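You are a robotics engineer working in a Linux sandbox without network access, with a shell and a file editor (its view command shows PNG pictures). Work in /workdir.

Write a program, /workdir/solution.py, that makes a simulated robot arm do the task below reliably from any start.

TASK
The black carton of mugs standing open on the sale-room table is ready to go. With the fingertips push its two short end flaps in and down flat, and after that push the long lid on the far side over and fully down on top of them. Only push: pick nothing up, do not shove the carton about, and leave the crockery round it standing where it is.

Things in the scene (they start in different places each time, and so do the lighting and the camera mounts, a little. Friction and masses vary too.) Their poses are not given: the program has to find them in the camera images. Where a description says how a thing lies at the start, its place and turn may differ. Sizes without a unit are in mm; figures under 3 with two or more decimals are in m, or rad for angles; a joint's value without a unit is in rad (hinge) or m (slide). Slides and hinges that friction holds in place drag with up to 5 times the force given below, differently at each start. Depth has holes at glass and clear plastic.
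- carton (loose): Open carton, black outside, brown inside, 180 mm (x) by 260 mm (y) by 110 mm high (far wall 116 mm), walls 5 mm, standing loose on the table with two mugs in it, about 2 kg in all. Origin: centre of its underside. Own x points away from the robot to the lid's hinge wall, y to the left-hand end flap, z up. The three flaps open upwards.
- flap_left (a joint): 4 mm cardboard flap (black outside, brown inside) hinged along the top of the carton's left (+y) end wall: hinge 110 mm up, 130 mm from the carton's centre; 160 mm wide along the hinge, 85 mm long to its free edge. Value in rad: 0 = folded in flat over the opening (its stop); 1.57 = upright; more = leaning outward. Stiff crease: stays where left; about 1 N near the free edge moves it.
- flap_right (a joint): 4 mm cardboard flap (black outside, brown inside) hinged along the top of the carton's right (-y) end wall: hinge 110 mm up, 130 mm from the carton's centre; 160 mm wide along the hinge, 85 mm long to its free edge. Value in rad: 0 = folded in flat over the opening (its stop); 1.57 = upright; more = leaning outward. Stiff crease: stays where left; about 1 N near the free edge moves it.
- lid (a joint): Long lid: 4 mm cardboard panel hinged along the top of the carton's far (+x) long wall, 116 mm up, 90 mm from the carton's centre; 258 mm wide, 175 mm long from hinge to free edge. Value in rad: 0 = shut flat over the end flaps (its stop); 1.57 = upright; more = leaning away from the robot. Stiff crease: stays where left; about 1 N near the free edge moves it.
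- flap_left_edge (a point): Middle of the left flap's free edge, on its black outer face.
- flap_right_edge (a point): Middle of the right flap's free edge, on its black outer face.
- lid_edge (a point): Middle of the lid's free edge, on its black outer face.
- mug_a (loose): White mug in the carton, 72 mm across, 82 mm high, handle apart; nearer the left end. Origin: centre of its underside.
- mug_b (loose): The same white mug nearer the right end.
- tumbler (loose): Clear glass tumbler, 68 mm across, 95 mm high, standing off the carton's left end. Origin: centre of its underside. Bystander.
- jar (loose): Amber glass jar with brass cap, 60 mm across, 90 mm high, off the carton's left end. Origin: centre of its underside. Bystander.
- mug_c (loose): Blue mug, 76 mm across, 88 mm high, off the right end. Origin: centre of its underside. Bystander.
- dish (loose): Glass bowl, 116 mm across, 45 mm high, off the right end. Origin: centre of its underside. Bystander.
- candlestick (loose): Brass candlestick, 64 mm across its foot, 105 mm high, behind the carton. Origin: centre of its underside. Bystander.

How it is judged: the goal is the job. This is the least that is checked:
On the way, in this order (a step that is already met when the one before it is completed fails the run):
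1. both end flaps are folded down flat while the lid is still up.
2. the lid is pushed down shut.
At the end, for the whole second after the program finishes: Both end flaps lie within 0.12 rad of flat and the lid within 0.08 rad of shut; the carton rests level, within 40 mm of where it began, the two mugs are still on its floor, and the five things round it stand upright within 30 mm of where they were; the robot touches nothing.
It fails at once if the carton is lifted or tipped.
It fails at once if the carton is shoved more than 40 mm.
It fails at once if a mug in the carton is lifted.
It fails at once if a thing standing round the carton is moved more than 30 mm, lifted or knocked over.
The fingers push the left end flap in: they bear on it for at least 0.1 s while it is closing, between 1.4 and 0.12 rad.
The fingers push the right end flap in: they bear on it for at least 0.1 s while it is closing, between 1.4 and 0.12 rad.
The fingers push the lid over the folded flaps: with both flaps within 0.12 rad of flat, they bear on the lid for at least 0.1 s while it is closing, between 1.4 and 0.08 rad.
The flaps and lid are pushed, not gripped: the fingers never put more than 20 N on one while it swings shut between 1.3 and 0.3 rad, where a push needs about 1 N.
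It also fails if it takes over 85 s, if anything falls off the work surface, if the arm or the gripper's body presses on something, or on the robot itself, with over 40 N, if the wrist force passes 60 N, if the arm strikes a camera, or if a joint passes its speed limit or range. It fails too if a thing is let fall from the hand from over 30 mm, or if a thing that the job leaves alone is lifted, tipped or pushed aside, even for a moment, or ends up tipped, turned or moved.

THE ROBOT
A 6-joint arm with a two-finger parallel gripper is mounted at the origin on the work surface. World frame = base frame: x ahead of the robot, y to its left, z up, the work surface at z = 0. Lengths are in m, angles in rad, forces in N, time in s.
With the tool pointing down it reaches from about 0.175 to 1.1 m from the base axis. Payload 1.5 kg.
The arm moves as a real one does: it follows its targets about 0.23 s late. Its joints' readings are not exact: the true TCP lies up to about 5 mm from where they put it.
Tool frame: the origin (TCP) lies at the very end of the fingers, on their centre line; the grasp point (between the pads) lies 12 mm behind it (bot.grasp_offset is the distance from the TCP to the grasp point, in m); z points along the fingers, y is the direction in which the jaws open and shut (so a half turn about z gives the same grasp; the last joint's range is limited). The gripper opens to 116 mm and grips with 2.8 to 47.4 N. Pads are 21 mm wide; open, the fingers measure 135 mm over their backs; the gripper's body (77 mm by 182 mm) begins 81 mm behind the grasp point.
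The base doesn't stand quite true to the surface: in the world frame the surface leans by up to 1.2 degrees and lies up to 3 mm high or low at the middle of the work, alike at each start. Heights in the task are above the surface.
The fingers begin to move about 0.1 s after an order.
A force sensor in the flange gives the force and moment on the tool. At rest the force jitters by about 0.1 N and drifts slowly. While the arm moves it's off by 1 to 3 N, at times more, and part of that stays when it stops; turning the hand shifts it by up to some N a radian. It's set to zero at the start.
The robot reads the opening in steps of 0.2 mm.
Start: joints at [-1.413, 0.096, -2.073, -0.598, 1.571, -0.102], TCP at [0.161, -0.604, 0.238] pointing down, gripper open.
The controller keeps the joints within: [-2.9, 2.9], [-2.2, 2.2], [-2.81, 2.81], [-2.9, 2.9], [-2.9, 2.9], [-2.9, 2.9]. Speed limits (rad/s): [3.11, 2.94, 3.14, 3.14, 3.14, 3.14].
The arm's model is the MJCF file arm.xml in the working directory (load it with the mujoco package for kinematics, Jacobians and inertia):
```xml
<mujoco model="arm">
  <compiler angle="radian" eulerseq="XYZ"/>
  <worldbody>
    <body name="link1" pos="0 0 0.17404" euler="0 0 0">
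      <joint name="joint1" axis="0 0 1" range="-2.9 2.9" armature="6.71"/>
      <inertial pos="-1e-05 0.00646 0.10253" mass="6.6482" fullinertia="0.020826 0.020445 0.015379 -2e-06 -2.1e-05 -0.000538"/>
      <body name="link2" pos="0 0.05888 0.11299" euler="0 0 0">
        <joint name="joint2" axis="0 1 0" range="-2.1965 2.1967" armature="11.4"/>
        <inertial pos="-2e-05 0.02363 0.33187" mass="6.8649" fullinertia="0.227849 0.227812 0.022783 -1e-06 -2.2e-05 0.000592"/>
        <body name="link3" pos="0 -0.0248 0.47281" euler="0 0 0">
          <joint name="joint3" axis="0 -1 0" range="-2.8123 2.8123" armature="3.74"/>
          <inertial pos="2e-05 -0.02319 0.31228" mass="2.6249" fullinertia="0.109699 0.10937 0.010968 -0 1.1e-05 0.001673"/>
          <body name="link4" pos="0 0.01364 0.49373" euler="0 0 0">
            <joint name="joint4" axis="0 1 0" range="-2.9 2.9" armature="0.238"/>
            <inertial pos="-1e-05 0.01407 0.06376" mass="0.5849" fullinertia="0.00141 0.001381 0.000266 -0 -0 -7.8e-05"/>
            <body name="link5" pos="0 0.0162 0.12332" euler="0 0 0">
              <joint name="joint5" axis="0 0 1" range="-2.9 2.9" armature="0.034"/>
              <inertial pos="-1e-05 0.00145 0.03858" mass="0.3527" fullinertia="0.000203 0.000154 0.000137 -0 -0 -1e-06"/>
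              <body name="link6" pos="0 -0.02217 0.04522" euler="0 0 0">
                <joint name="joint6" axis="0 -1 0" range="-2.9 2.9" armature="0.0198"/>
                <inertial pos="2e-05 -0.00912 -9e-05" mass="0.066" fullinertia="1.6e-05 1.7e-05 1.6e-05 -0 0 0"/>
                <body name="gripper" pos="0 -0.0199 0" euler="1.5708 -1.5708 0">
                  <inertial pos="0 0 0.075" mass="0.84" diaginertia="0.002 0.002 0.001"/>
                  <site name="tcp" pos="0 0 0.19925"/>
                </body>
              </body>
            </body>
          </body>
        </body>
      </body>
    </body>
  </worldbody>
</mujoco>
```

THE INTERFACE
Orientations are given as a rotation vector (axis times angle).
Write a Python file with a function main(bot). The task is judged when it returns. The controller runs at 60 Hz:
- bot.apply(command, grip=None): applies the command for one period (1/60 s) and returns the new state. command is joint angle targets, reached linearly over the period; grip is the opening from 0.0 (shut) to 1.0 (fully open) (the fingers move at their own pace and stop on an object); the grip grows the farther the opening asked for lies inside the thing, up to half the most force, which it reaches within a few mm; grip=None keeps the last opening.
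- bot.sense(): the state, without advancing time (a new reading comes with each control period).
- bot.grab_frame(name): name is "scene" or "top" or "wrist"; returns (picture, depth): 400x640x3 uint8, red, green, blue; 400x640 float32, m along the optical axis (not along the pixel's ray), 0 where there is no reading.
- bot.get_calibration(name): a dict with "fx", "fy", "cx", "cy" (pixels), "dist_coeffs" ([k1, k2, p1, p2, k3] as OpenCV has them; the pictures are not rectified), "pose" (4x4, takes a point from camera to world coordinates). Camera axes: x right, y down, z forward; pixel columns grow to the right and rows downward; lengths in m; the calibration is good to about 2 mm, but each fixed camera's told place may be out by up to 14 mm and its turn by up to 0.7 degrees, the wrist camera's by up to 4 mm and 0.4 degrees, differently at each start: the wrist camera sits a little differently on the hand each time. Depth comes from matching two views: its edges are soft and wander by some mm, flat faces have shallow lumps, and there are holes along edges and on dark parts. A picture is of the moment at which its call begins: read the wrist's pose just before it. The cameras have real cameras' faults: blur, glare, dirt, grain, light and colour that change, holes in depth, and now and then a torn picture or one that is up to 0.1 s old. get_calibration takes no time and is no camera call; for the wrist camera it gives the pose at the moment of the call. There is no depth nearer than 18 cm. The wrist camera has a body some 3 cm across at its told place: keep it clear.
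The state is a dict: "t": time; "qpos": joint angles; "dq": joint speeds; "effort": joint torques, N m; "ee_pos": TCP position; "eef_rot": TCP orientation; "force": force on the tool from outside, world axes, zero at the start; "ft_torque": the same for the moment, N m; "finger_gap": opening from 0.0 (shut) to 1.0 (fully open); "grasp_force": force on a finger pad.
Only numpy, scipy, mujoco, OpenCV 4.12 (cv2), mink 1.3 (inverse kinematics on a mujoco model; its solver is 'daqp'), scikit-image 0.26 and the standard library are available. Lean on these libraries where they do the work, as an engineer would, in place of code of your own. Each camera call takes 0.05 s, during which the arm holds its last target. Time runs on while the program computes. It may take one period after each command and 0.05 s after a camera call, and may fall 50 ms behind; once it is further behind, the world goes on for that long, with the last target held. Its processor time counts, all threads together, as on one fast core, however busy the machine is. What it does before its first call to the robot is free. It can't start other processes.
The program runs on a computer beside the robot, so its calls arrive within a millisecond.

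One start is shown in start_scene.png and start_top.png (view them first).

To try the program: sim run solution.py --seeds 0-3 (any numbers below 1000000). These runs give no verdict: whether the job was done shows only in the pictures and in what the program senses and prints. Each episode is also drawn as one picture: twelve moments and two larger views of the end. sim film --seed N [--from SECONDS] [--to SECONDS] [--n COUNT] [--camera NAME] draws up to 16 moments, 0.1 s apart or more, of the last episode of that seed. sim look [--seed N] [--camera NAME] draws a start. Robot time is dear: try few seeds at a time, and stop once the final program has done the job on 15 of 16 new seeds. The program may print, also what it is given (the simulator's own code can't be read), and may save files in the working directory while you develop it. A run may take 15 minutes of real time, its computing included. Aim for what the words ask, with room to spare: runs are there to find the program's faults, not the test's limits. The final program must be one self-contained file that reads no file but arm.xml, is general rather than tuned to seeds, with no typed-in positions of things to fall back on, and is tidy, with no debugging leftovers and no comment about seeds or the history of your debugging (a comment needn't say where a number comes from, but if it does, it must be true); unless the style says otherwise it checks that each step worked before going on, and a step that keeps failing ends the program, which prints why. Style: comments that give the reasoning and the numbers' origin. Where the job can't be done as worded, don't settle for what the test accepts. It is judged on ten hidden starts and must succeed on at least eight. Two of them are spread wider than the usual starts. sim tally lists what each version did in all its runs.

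View /workdir/start_scene.png

View /workdir/start_top.png

```bash
cd /workdir; ls -la; cat arm.xml; sim --help; nproc; python -V; python -c "import matplotlib"
```

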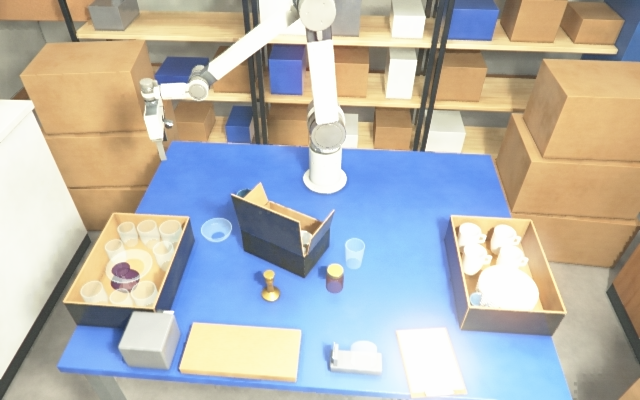

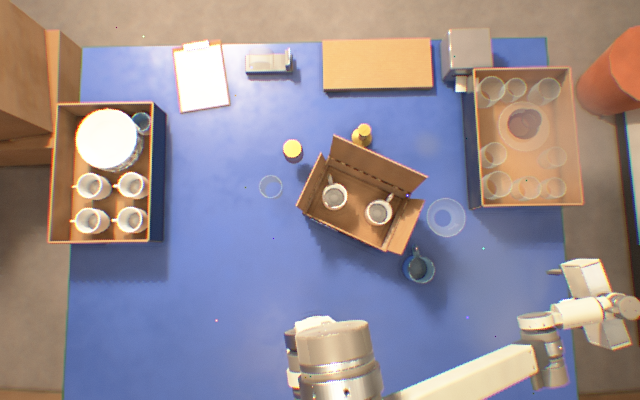

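```text
total 644
drwxr-xr-x  3 agent agent   4096 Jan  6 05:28 .
drwxr-xr-x 23 root  root    4096 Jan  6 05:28 ..
-rw-r--r--  1 agent agent   2090 Jan  1  1970 arm.xml
drwxr-xr-x  2 agent agent   4096 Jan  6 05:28 pics
-rw-r--r--  1 agent agent 306807 Jan  1  1970 start_scene.png
-rw-r--r--  1 agent agent 332034 Jan  1  1970 start_top.png
<mujoco model="arm">
  <compiler angle="radian" eulerseq="XYZ"/>
  <worldbody>
    <body name="link1" pos="0 0 0.17404" euler="0 0 0">
      <joint name="joint1" axis="0 0 1" range="-2.9 2.9" armature="6.71"/>
      <inertial pos="-1e-05 0.00646 0.10253" mass="6.6482" fullinertia="0.020826 0.020445 0.015379 -2e-06 -2.1e-05 -0.000538"/>
      <body name="link2" pos="0 0.05888 0.11299" euler="0 0 0">
        <joint name="joint2" axis="0 1 0" range="-2.1965 2.1967" armature="11.4"/>
        <inertial pos="-2e-05 0.02363 0.33187" mass="6.8649" fullinertia="0.227849 0.227812 0.022783 -1e-06 -2.2e-05 0.000592"/>
        <body name="link3" pos="0 -0.0248 0.47281" euler="0 0 0">
          <joint name="joint3" axis="0 -1 0" range="-2.8123 2.8123" armature="3.74"/>
          <inertial pos="2e-05 -0.02319 0.31228" mass="2.6249" fullinertia="0.109699 0.10937 0.010968 -0 1.1e-05 0.001673"/>
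          <body name="link4" pos="0 0.01364 0.49373" euler="0 0 0">
            <joint name="joint4" axis="0 1 0" range="-2.9 2.9" armature="0.238"/>
            <inertial pos="-1e-05 0.01407 0.06376" mass="0.5849" fullinertia="0.00141 0.001381 0.000266 -0 -0 -7.8e-05"/>
            <body name="link5" pos="0 0.0162 0.12332" euler="0 0 0">
              <joint name="joint5" axis="0 0 1" range="-2.9 2.9" armature="0.034"/>
              <inertial pos="-1e-05 0.00145 0.03858" mass="0.3527" fullinertia="0.000203 0.000154 0.000137 -0 -0 -1e-06"/>
              <body name="link6" pos="0 -0.02217 0.04522" euler="0 0 0">
                <joint name="joint6" axis="0 -1 0" range="-2.9 2.9" armature="0.0198"/>
                <inertial pos="2e-05 -0.00912 -9e-05" mass="0.066" fullinertia="1.6e-05 1.7e-05 1.6e-05 -0 0 0"/>
                <body name="gripper" pos="0 -0.0199 0" euler="1.5708 -1.5708 0">
                  <inertial pos="0 0 0.075" mass="0.84" diaginertia="0.002 0.002 0.001"/>
                  <site name="tcp" pos="0 0 0.19925"/>
                </body>
              </body>
            </body>
          </body>
        </body>
      </body>
    </body>
  </worldbody>
</mujoco>usage: sim [-h] {run,look,film,tally} ...

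positional arguments:
  {run,look,film,tally}

options:
  -h, --help            show this help message and exit
4
Python 3.13.15
Traceback (most recent call last):
  File "<string>", line 1, in <module>
    import matplotlib
ModuleNotFoundError: No module named 'matplotlib'
```

```bash
cd /workdir; for c in run look film tally; do sim $c --help; done; sim look --seed 1; sim look --seed 1 --camera wrist; ls pics
```

```text
usage: sim run [-h] [--seeds SEEDS] [--film] program

positional arguments:
  program

options:
  -h, --help     show this help message and exit
  --seeds SEEDS
  --film
usage: sim look [-h] [--seed SEED] [--camera CAMERA]

options:
  -h, --help       show this help message and exit
  --seed SEED
  --camera CAMERA
usage: sim film [-h] [--seed SEED] [--from START] [--to STOP] [--n N]
                [--camera CAMERA]

options:
  -h, --help       show this help message and exit
  --seed SEED
  --from START
  --to STOP
  --n N
  --camera CAMERA
usage: sim tally [-h] [program]

positional arguments:
  program

options:
  -h, --help  show this help message and exit
picture: /workdir/pics/look_1.png
picture: /workdir/pics/look_2.png
look_1.png
look_2.png
```

```bash
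cd /workdir; mkdir -p data; cat > cap.py <<'E'
import numpy as np, pickle, time, os
def main(bot):
    d={'s':bot.sense()}
    for n in ('top','scene','wrist'):
        d[n]=[(bot.get_calibration(n),)+tuple(bot.grab_frame(n)) for _ in range(3)]
    k=len(os.listdir('data'))
    pickle.dump(d,open(f'data/c{k}.pkl','wb'))
    print(k,d['s'],bot.grasp_offset)
    for n in ('top','scene','wrist'): print(n,d[n][0][0])
E
sim run cap.py --seeds 0; sim run cap.py --seeds 1-7 | grep -E "^[0-9]|seed" | cut -c1-100; ls data
```

View /workdir/pics/look_1.png

View /workdir/pics/look_2.png

```text
seed 0: ran (1.75 s)
  peaks (forces smoothed over 0.04 s; joint_speed as a share of its limit): {'wrist_N': 0.02, 'joint_speed': 0.0}
  printed:
    0 {'t': 0.0, 'qpos': array([-1.41352703,  0.0960061 , -2.07377297, -0.59746491,  1.57080709,
           -0.10257941]), 'dq': array([ 7.13483827e-04, -3.00403374e-04, -1.34170325e-03, -1.58169450e-04,
           -1.09953804e-03, -3.01775535e-05]), 'effort': array([ -0.09059793, -20.74407031,  16.28340208,  -2.4154777 ,
            -0.02260447,   0.02124616]), 'ee_pos': array([ 0.16043856, -0.60359379,  0.23772089]), 'eef_rot': array([-2.48969268e+00,  1.91426936e+00,  1.71915467e-03]), 'force': array([0., 0., 0.]), 'ft_torque': array([-3.11766288e-05, -4.38665128e-04,  2.65353098e-04]), 'grasp_force': 0.0, 'finger_gap': 0.9996293742458198} 0.0115
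    top {'fx': 489.59, 'fy': 489.59, 'cx': 316.41, 'cy': 177.19, 'dist_coeffs': array([0., 0., 0., 0., 0.]), 'pose': array([[-0.01304253, -0.98440928,  0.17540885,  0.25872108],
           [-0.99988268,  0.01143062, -0.01019666, -0.01802624],
           [ 0.00803265, -0.17552126, -0.98444287,  1.49217536],
           [ 0.        ,  0.        ,  0.        ,  1.        ]])}
    scene {'fx': 471.7, 'fy': 471.7, 'cx': 305.7, 'cy': 223.39999999999998, 'dist_coeffs': array([-0.0166,  0.    ,  0.    ,  0.    ,  0.    ]), 'pose': array([[-0.06204329,  0.71347364, -0.69792979,  1.55386885],
           [ 0.99806826,  0.04660931, -0.04107709,  0.05440803],
           [ 0.00322261, -0.69913013, -0.71498719,  1.29604895],
           [ 0.        ,  0.        ,  0.        ,  1.        ]])}
    wrist {'fx': 268.5133333333333, 'fy': 268.5133333333333, 'cx': 319.5, 'cy': 199.5, 'dist_coeffs': array([0., 0., 0., 0., 0.]), 'pose': array([[-9.66647143e-01, -2.46580247e-01, -6.92205440e-02,
             1.85901875e-01],
           [-2.56110595e-01,  9.31527296e-01,  2.58194227e-01,
            -6.78957262e-01],
           [ 8.15230045e-04,  2.67310826e-01, -9.63610013e-01,
             4.15774390e-01],
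           [ 0.00000000e+00,  0.00000000e+00,  0.00000000e+00,
             1.00000000e+00]])}
1 run
seed 1: ran (1.75 s)
seed 2: ran (1.75 s)
seed 3: ran (1.75 s)
seed 4: ran (1.75 s)
seed 5: ran (1.75 s)
seed 6: ran (1.75 s)
seed 7: ran (1.75 s)
7 run
c0.pkl
c1.pkl
c2.pkl
c3.pkl
c4.pkl
c5.pkl
c6.pkl
c7.pkl
```

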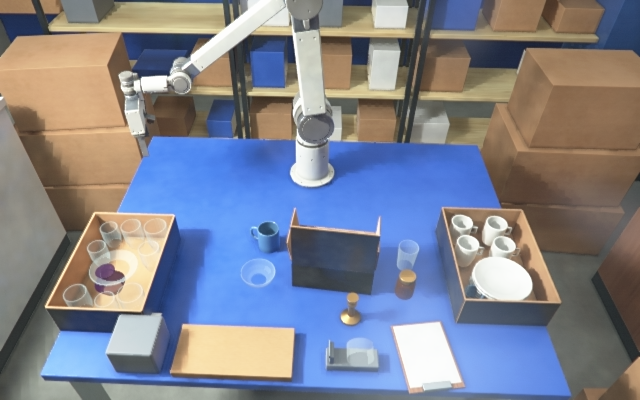

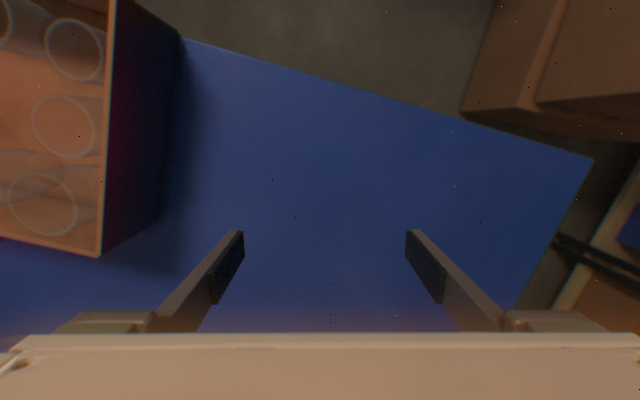

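```bash
cd /workdir; cat > v.py <<'E'
import pickle,numpy as np,cv2
def cloud(cal,dep):
    v,u=np.mgrid[:400,:640]
    K=np.array([[cal['fx'],0,cal['cx']],[0,cal['fy'],cal['cy']],[0,0,1]])
    xy=cv2.undistortPoints(np.stack([u,v],-1).reshape(-1,1,2).astype(np.float32),K,np.array(cal['dist_coeffs'])).reshape(400,640,2)
    P=np.dstack([xy*dep[...,None],dep]);T=cal['pose']
    return P@T[:3,:3].T+T[:3,3]
def hz(cal,dep):
    z=cloud(cal,dep)[...,2]; im=cv2.applyColorMap(np.clip((z+.02)/.33*255,0,255).astype(np.uint8),cv2.COLORMAP_TURBO); im[dep==0]=0; return im
if __name__=='__main__':
  rows=[]
  for k in range(8):
    d=pickle.load(open(f'data/c{k}.pkl','rb'));r=[]
    for n,sl in(('top',np.s_[80:320,210:470]),('scene',np.s_[120:360,180:440])):
        cal,im,dep=d[n][0]; r+=[im[...,::-1][sl],hz(cal,dep)[sl]]
    rows.append(np.hstack(r))
  cv2.imwrite('a.png',cv2.resize(np.vstack(rows[:4]),None,fx=1.5,fy=1.5));cv2.imwrite('b.png',cv2.resize(np.vstack(rows[4:]),None,fx=1.5,fy=1.5))
E
python v.py
```

View /workdir/a.png

View /workdir/b.png

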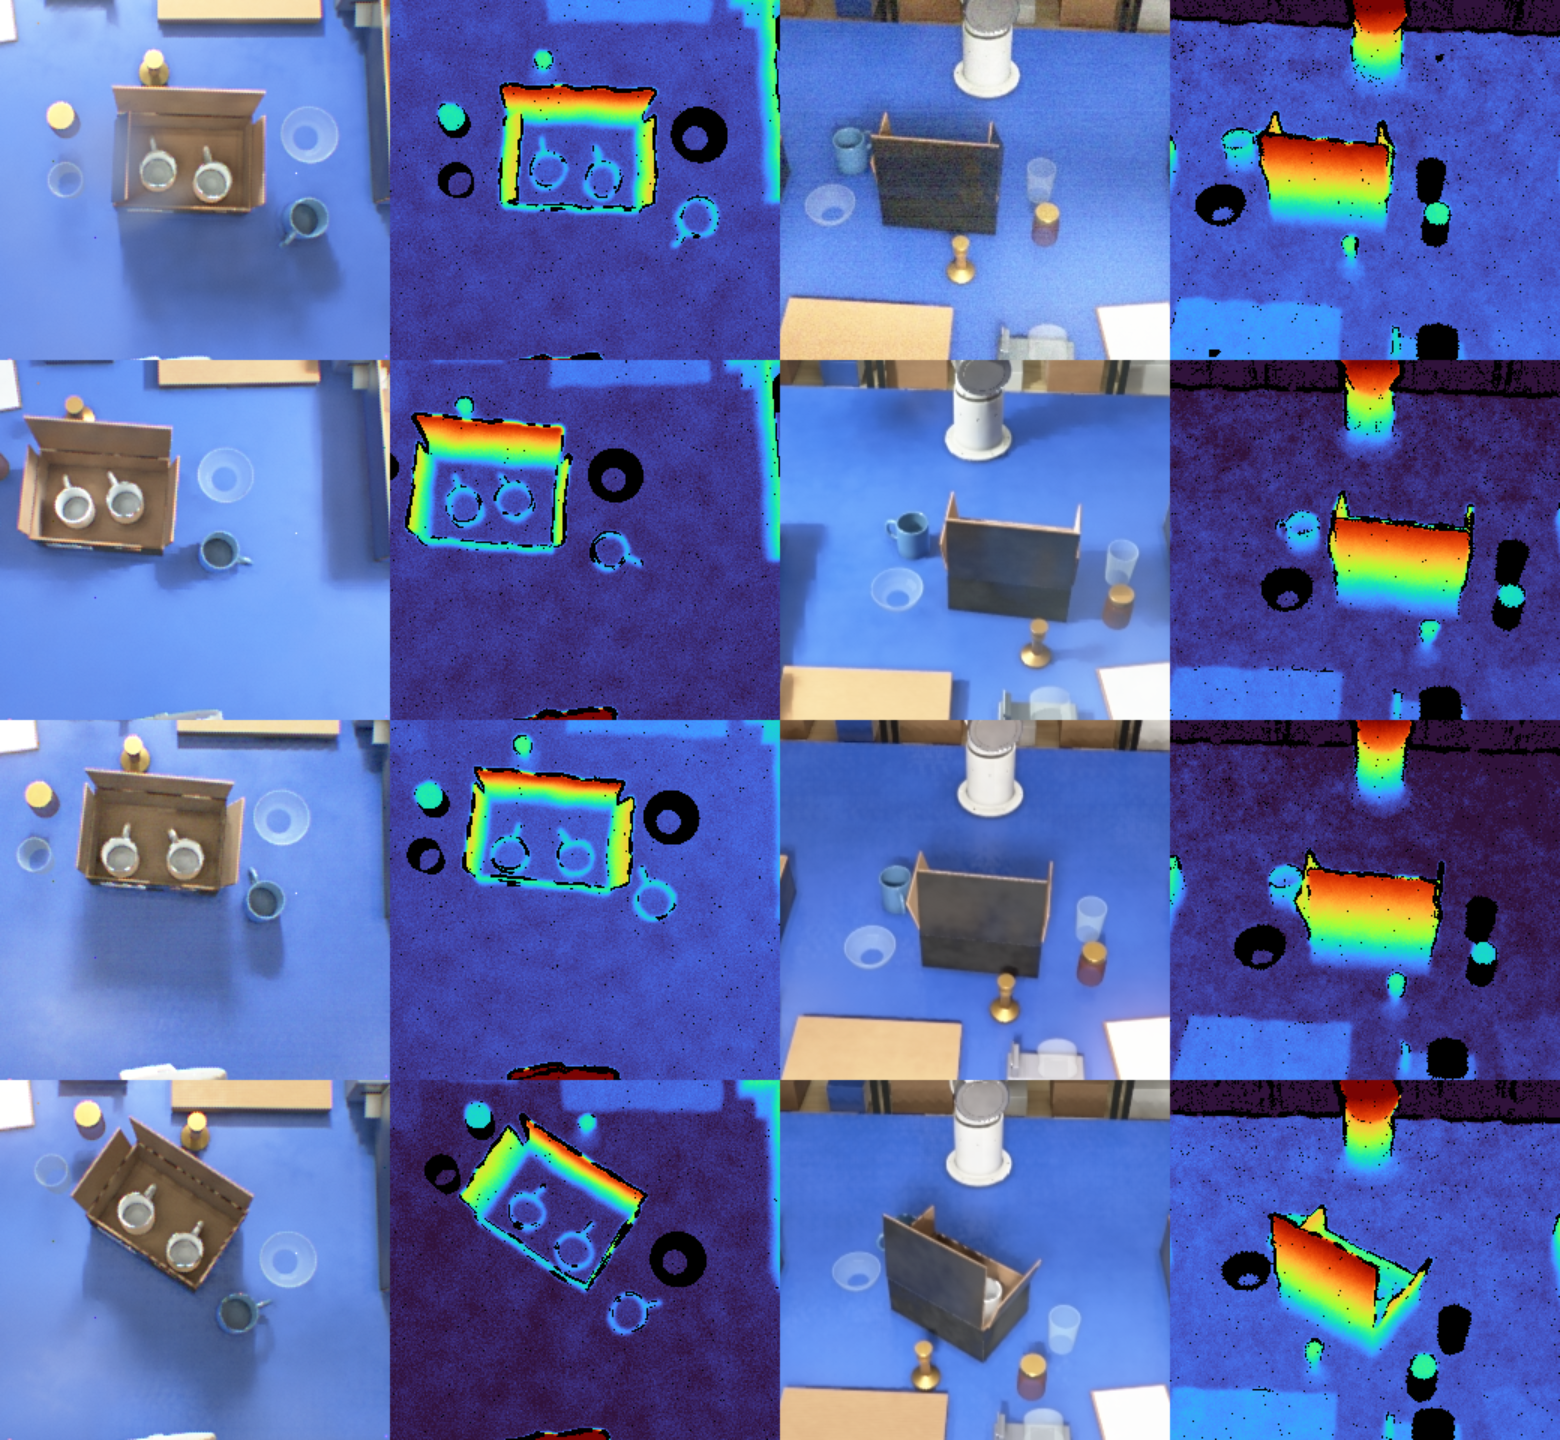

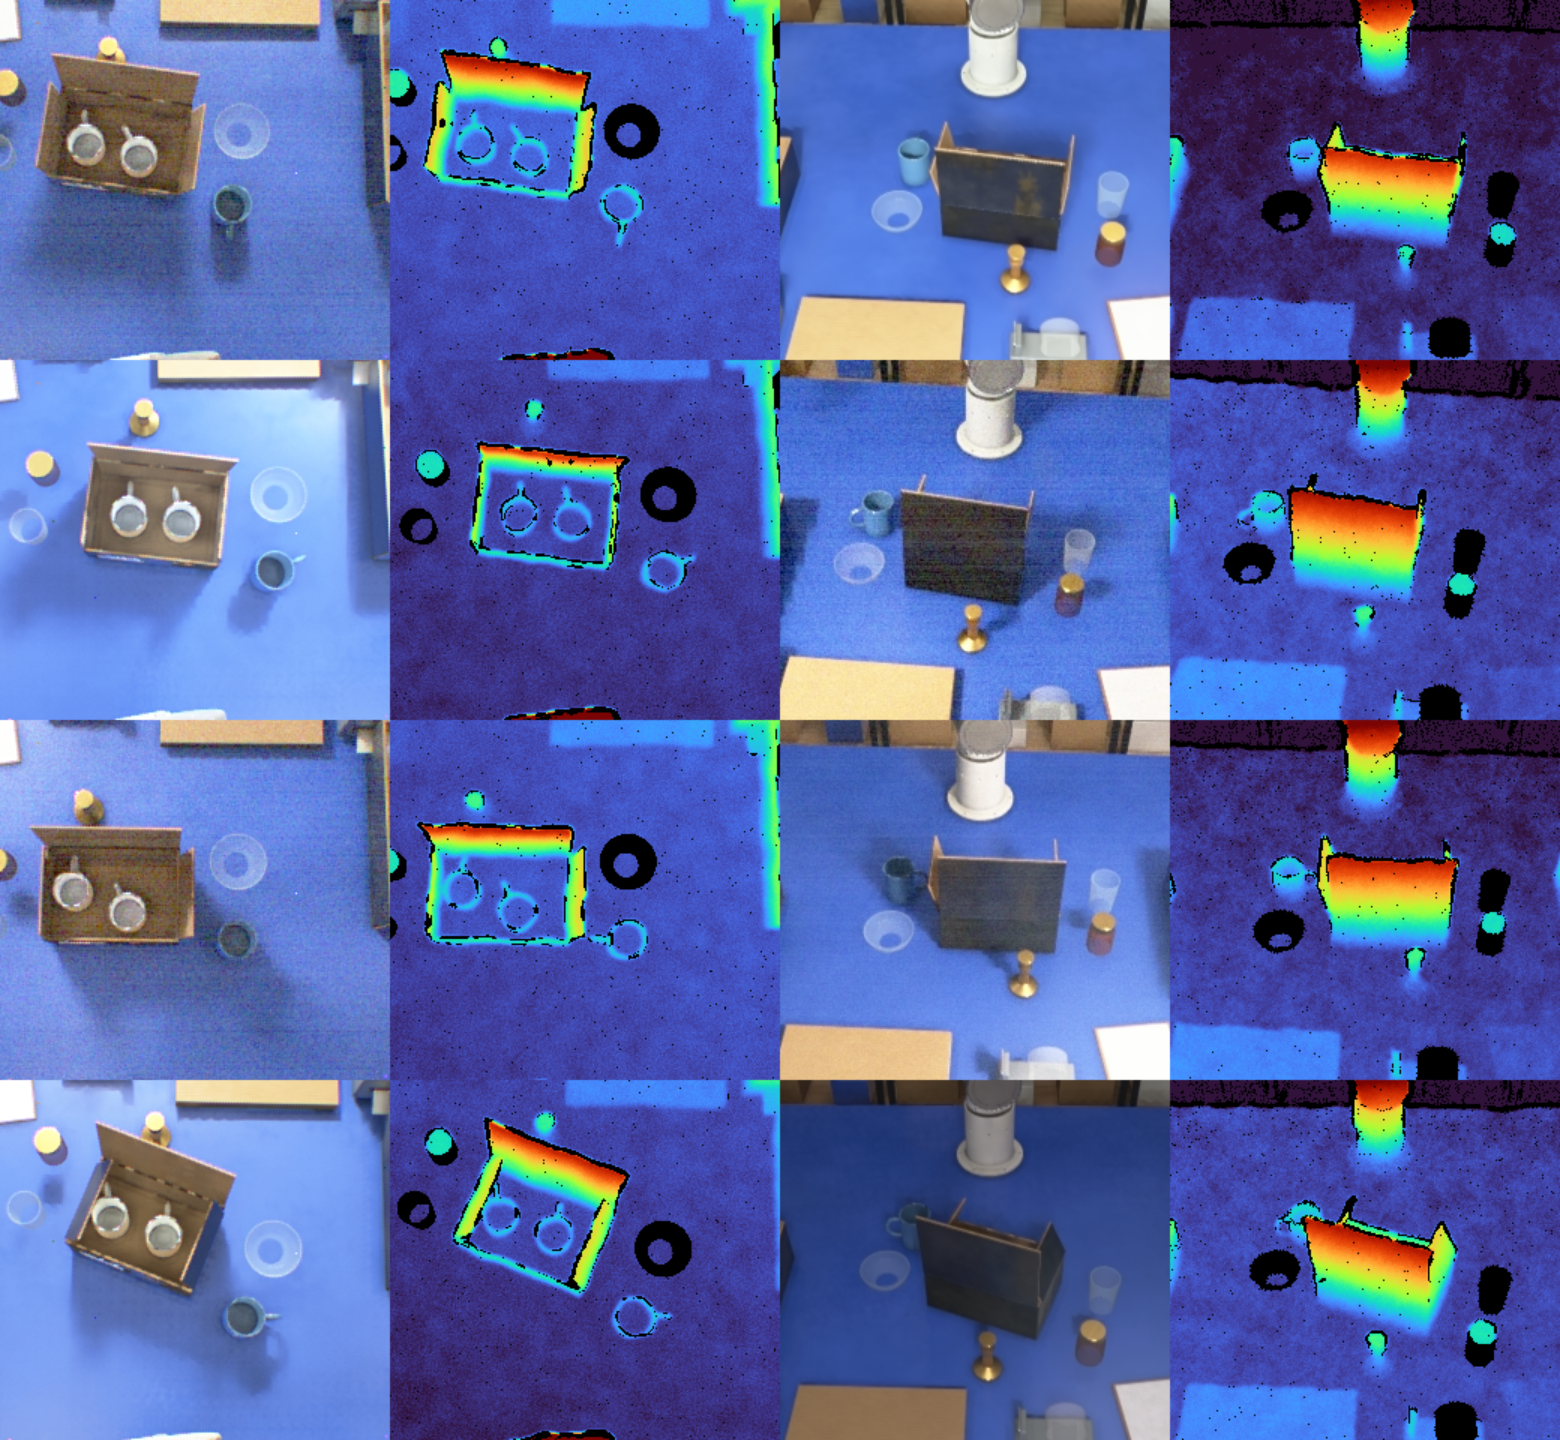

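```bash
cd /workdir; cat > solution.py <<'E'
"""Close an open carton by pushing: both end flaps first, then the long lid.

The fixed cameras find the carton by its raised lid.  The wrist camera, whose
calibration is about three times better, then measures the carton's pose and its
three hinge angles.  Each panel is swung shut by the closed fingertips on an arc
about its hinge, pressed until the force sensor feels the stop, and looked at again.
"""
from dataclasses import dataclass

import cv2
import mink
import mujoco
import numpy as np
from scipy import ndimage
from scipy.optimize import least_squares
from scipy.spatial.transform import Rotation, Slerp

DT = 1 / 60
UP = np.array([0.0, 0.0, 1.0])


class StepFailed(Exception):
    """A step cannot be done; the message says why."""


def unit(v):
    return v / np.linalg.norm(v)


def make_pose(rotation, position):
    pose = np.eye(4)
    pose[:3, :3], pose[:3, 3] = rotation, position
    return pose


def transform(pose, points):
    return points @ pose[:3, :3].T + pose[:3, 3]


# ---------------------------------------------------------------- carton model
# Sizes are from the task description, in the carton's own frame.

CARD = 0.004  # thickness of flaps and lid


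@dataclass(frozen=True)
class Panel:
    name: str
    hinge: tuple      # middle of the hinge line
    inward: tuple     # direction from hinge to free edge when shut
    width: float
    length: float
    shut: float       # largest measured angle accepted as shut

    def axes(self, angle):
        """Unit vectors: along the hinge, hinge to free edge, out of the black face."""
        inward, c, s = np.array(self.inward), np.cos(angle), np.sin(angle)
        return np.cross(UP, inward), c * inward + s * UP, c * UP - s * inward


# "shut" is two thirds of the task's tolerance, leaving the rest for measuring error.
LEFT = Panel("left flap", (0, 0.13, 0.11), (0, -1, 0), 0.16, 0.085, 0.08)
RIGHT = Panel("right flap", (0, -0.13, 0.11), (0, 1, 0), 0.16, 0.085, 0.08)
LID = Panel("lid", (0.09, 0, 0.116), (-1, 0, 0), 0.258, 0.175, 0.053)
PANELS = (LEFT, RIGHT, LID)

# The four 5 mm walls as (centre, axes as rows, half sizes); the last axis is the normal.
WALLS = [((-0.0875, 0, 0.055), np.eye(3)[[1, 2, 0]], (0.13, 0.055, 0.0025)),
         ((0.0875, 0, 0.058), np.eye(3)[[1, 2, 0]], (0.13, 0.058, 0.0025)),
         ((0, 0.1275, 0.055), np.eye(3)[[0, 2, 1]], (0.09, 0.055, 0.0025)),
         ((0, -0.1275, 0.055), np.eye(3)[[0, 2, 1]], (0.09, 0.055, 0.0025))]


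@dataclass
class Carton:
    pose: np.ndarray  # carton frame to world
    angles: dict      # Panel -> hinge angle

    def __str__(self):
        x, y, z = self.pose[:3, 3]
        yaw = np.arctan2(self.pose[1, 0], self.pose[0, 0])
        hinges = ", ".join(f"{p.name} {a:.3f}" for p, a in self.angles.items())
        return f"carton at ({x:.3f}, {y:.3f}, {z:.3f}) turned {yaw:.3f}; {hinges}"


# ------------------------------------------------------------------ perception

def depth_cloud(calibration, depth, cell=0.004):
    """World points of a depth picture, one per cell, each with the camera's place: (n, 6)."""
    c = calibration
    matrix = np.array([[c["fx"], 0, c["cx"]], [0, c["fy"], c["cy"]], [0, 0, 1]])
    # Soft depth edges hang in the air along the line of sight.  A slope above 6
    # (a face seen at under 10 degrees) marks them, and the rims of holes too.
    rise = np.hypot(*np.gradient(depth))
    rows, cols = np.nonzero((depth > 0) & (depth < 2.2) & (rise * c["fx"] < 6 * depth))
    if len(rows) == 0:
        return np.empty((0, 6))
    pixels = np.column_stack([cols, rows]).astype(np.float32)[:, None]
    rays = cv2.undistortPoints(pixels, matrix, np.asarray(c["dist_coeffs"], float))[:, 0]
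    pose = np.asarray(c["pose"])
    points = transform(pose, np.column_stack([rays, np.ones(len(rays))]) * depth[rows, cols, None])
    keys = np.floor(points / cell).astype(np.int64) @ [1, 1 << 20, 1 << 40]
    _, group, count = np.unique(keys, return_inverse=True, return_counts=True)
    points = np.column_stack([np.bincount(group, axis) / count for axis in points.T])
    return np.hstack([points, np.tile(pose[:3, 3], (len(points), 1))])


def grab_cloud(bot, camera):
    calibration = bot.get_calibration(camera)
    return depth_cloud(calibration, bot.grab_frame(camera)[1])


def find_by_lid(cloud):
    """Rough carton pose from its lid, or None.

    End flaps reach 0.195 m and the lid 0.29 m, so a slice between the two shows
    the lid alone: a thin straight strip, 258 mm long.
    """
    points = cloud[:, :3]
    reach = np.hypot(points[:, 0], points[:, 1])
    points = points[(points[:, 2] > 0.215) & (points[:, 2] < 0.31)
                    & (points[:, 0] > 0.15) & (reach < 1.1)]
    if len(points) == 0:
        return None
    cells = tuple(((points[:, :2] - points[:, :2].min(0)) / 0.015).astype(int).T)
    grid = np.zeros([c.max() + 1 for c in cells], bool)
    grid[cells] = True
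    labels = ndimage.label(grid, np.ones((3, 3)))[0][cells]
    best, best_error = None, 0.06
    for label in np.flatnonzero(np.bincount(labels) > 100):
        strip = points[labels == label]
        centre = strip.mean(0)
        along = np.linalg.eigh(np.cov(strip[:, :2].T))[1][:, 1]
        ahead = np.array([along[1], -along[0], 0])
        ahead *= np.sign(ahead @ centre)  # the lid is on the side away from the robot
        left = np.cross(UP, ahead)
        low, high = np.percentile(strip @ left, [1, 99])
        error = abs(high - low - LID.width) + max(0, np.std(strip @ ahead) - 0.02)
        if error < best_error:
            lean = np.clip(np.polyfit(strip[:, 2], strip @ ahead, 1)[0], -0.2, 1.0)
            hinge = centre @ ahead - lean * (centre[2] - LID.hinge[2])
            origin = (hinge - LID.hinge[0]) * ahead + (low + high) / 2 * left
            best, best_error = make_pose(np.column_stack([ahead, left, UP]), origin), error
    return best


def stand_on_table(pose, points):
    """The pose moved onto the table plane that is fitted to the points round it."""
    offset = points - pose[:3, 3]
    distance = np.hypot(offset[:, 0], offset[:, 1])
    table = offset[(distance > 0.17) & (distance < 0.35) & (abs(points[:, 2]) < 0.035)][::4]
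    if len(table) < 200:
        raise StepFailed("the table round the carton is not visible")
    design = np.column_stack([table[:, :2], np.ones(len(table))])
    a, b, height = least_squares(lambda p: design @ p - table[:, 2], [0, 0, np.median(table[:, 2])],
                                 loss="cauchy", f_scale=0.003).x
    normal = unit(np.array([-a, -b, 1]))
    left = unit(np.cross(normal, pose[:3, 0]))
    return make_pose(np.column_stack([np.cross(left, normal), left, normal]),
                     pose[:3, 3] + height * UP)


def vote_angle(panel, points):
    """The hinge angle that most points (carton frame) agree on, and how many do."""
    side, inward, _ = panel.axes(0.0)
    offset = points - panel.hinge
    radius = np.hypot(offset @ inward, offset[:, 2])
    # Only the middle of the outer part counts: neighbouring panels never reach there.
    mine = ((abs(offset @ side) < 0.35 * panel.width)
            & (radius > 0.45 * panel.length) & (radius < panel.length))
    if panel is LID:  # shut flaps would pass for a shut lid, except in the gap between them
        mine &= (abs(offset @ side) < 0.035) | (offset[:, 2] > 0.09)
    angle = np.arctan2(offset[mine, 2], offset[mine] @ inward)
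    trials = np.arange(-0.05, 2.7, 0.02)
    votes = (abs(angle - trials[:, None]) * radius[mine] < 0.004).sum(1)
    return trials[votes.argmax()], votes.max()


def surface_distances(points, eyes, angles):
    """Distance of each point to the seen face of each wall and panel: (7, n)."""
    sheets = list(WALLS)
    for panel, angle in zip(PANELS, angles):
        axes = np.array(panel.axes(angle))
        centre = panel.hinge + axes[1] * panel.length / 2 + axes[2] * CARD / 2
        sheets.append((centre, axes, (panel.width / 2, panel.length / 2, CARD / 2)))
    distances = []
    for centre, axes, half in sheets:
        local = (points - centre) @ axes.T
        beyond = np.maximum(abs(local[:, :2]) - half[:2], 0)
        off_face = local[:, 2] - half[2] * np.sign((eyes - centre) @ axes[2])
        distances.append(np.sqrt((beyond ** 2).sum(1) + off_face ** 2))
    return np.array(distances)


def fit_carton(cloud, guess):
    """Fit place, turn and hinge angles to a cloud, starting from a rough pose."""
    pose = stand_on_table(guess, cloud[:, :3])
    # A wide robust scale pulls a rough guess in; a narrow one then ignores mugs and crockery.
    for scale in (0.012, 0.005, 0.003):
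        inverse = np.linalg.inv(pose)
        points, eyes = transform(inverse, cloud[:, :3]), transform(inverse, cloud[:, 3:])
        near = (points > [-0.13, -0.23, 0.025]).all(1) & (points < [0.25, 0.23, 0.31]).all(1)
        points, eyes = points[near], eyes[near]
        if len(points) < 500:
            raise StepFailed("the carton is not visible")
        angles = [vote_angle(panel, points)[0] for panel in PANELS]
        stride = 1 + len(points) // 3000

        def shift(p):
            return make_pose(Rotation.from_rotvec(p[2] * UP).as_matrix(), [p[0], p[1], 0])

        def residuals(p):
            back = np.linalg.inv(shift(p))
            return surface_distances(transform(back, points[::stride]),
                                     transform(back, eyes[::stride]), p[3:]).min(0)

        fit = least_squares(residuals, [0, 0, 0, *angles], loss="arctan", f_scale=scale,
                            x_scale=[0.1, 0.1, 1, 1, 1, 1], max_nfev=20, ftol=1e-4)
        pose = pose @ shift(fit.x)
    if np.mean(fit.fun < 0.006) < 0.5:
        raise StepFailed("what the camera sees does not match the carton")
    return Carton(pose, dict(zip(PANELS, fit.x[3:])))
E
cat > t1.py <<'E'
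from solution import *
import pickle,time
for k in range(8):
    d=pickle.load(open(f'data/c{k}.pkl','rb'))
    cl={n:depth_cloud(d[n][0][0],d[n][0][2]) for n in('top','scene')}
    cl['both']=np.vstack(list(cl.values()))
    for n,c in cl.items():
        t=time.time();g=find_by_lid(c)
        try: r=fit_carton(c,g)
        except Exception as e: r=repr(e)
        print(k,n,None if g is None else (g[:2,3].round(3),round(np.arctan2(g[1,0],g[0,0]),2)),r,round(time.time()-t,2))
E
OMP_NUM_THREADS=1 python t1.py
```

```text
0 top (array([ 0.474, -0.074]), np.float64(-0.04)) carton at (0.476, -0.076, 0.003) turned -0.047; left flap 1.224, right flap 1.679, lid 1.591 0.25
0 scene (array([ 0.459, -0.071]), np.float64(-0.06)) carton at (0.455, -0.075, 0.013) turned -0.045; left flap 1.220, right flap 1.627, lid 1.586 0.21
0 both (array([ 0.469, -0.072]), np.float64(-0.05)) carton at (0.456, -0.076, 0.005) turned -0.047; left flap 1.229, right flap 1.661, lid 1.602 0.3
1 top (array([0.509, 0.11 ]), np.float64(-0.11)) carton at (0.511, 0.111, -0.003) turned -0.101; left flap 1.607, right flap 1.718, lid 1.627 0.13
1 scene (array([0.535, 0.09 ]), np.float64(-0.1)) carton at (0.532, 0.089, -0.004) turned -0.100; left flap 1.657, right flap 1.732, lid 1.612 0.23
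1 both (array([0.525, 0.095]), np.float64(-0.09)) carton at (0.533, 0.108, -0.003) turned -0.101; left flap 1.608, right flap 1.709, lid 1.607 0.37
2 top (array([0.534, 0.002]), np.float64(-0.09)) carton at (0.536, -0.005, 0.007) turned -0.070; left flap 1.643, right flap 1.846, lid 1.479 0.24
2 scene (array([0.538, 0.006]), np.float64(-0.07)) carton at (0.538, 0.002, -0.008) turned -0.067; left flap 1.606, right flap 1.811, lid 1.471 0.22
2 both (array([0.538, 0.005]), np.float64(-0.07)) carton at (0.536, -0.005, 0.005) turned -0.070; left flap 1.631, right flap 1.847, lid 1.454 0.35
3 top (array([ 0.516, -0.023]), np.float64(-0.58)) carton at (0.525, -0.021, -0.012) turned -0.577; left flap 1.871, right flap 1.469, lid 1.493 0.23
3 scene (array([ 0.53 , -0.026]), np.float64(-0.58)) carton at (0.524, -0.023, 0.014) turned -0.572; left flap 1.834, right flap 1.575, lid 1.496 0.26
3 both (array([ 0.527, -0.025]), np.float64(-0.58)) carton at (0.525, -0.022, -0.011) turned -0.573; left flap 1.897, right flap 1.574, lid 1.519 0.39
4 top (array([0.52, 0.05]), np.float64(-0.13)) carton at (0.523, 0.048, 0.012) turned -0.122; left flap 1.642, right flap 1.768, lid 1.624 0.16
4 scene (array([0.504, 0.062]), np.float64(-0.12)) carton at (0.502, 0.057, -0.011) turned -0.117; left flap 1.786, right flap 1.717, lid 1.619 0.15
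4 both (array([0.498, 0.06 ]), np.float64(-0.11)) carton at (0.503, 0.052, 0.010) turned -0.117; left flap 1.613, right flap 1.790, lid 1.621 0.28
5 top (array([ 0.474, -0.019]), np.float64(-0.13)) carton at (0.481, -0.024, -0.002) turned -0.133; left flap 1.523, right flap 1.369, lid 1.460 0.22
5 scene (array([ 0.483, -0.031]), np.float64(-0.12)) carton at (0.482, -0.038, 0.006) turned -0.121; left flap 1.478, right flap 3.612, lid 1.460 0.35
5 both (array([ 0.484, -0.031]), np.float64(-0.12)) carton at (0.482, -0.033, -0.000) turned -0.120; left flap 1.749, right flap 1.182, lid 1.487 0.38
6 top (array([0.445, 0.057]), np.float64(-0.01)) carton at (0.449, 0.053, 0.004) turned -0.001; left flap 1.448, right flap 1.818, lid 1.566 0.16
6 scene (array([0.463, 0.056]), np.float64(0.01)) carton at (0.462, 0.058, -0.001) turned 0.012; left flap -5.324, right flap 1.850, lid 1.557 0.25
6 both (array([0.461, 0.056]), np.float64(0.01)) carton at (0.462, 0.054, 0.003) turned 0.011; left flap 1.420, right flap 1.823, lid 1.548 0.22
7 top (array([0.504, 0.021]), np.float64(-0.36)) carton at (0.507, 0.021, -0.002) turned -0.358; left flap 1.125, right flap 1.279, lid 1.652 0.19
7 scene (array([0.495, 0.034]), np.float64(-0.36)) carton at (0.493, 0.036, 0.004) turned -0.361; left flap 1.122, right flap 20.109, lid 1.637 0.26
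7 both (array([0.501, 0.028]), np.float64(-0.35)) carton at (0.494, 0.036, -0.001) turned -0.361; left flap 0.991, right flap 1.438, lid 1.655 0.25
```

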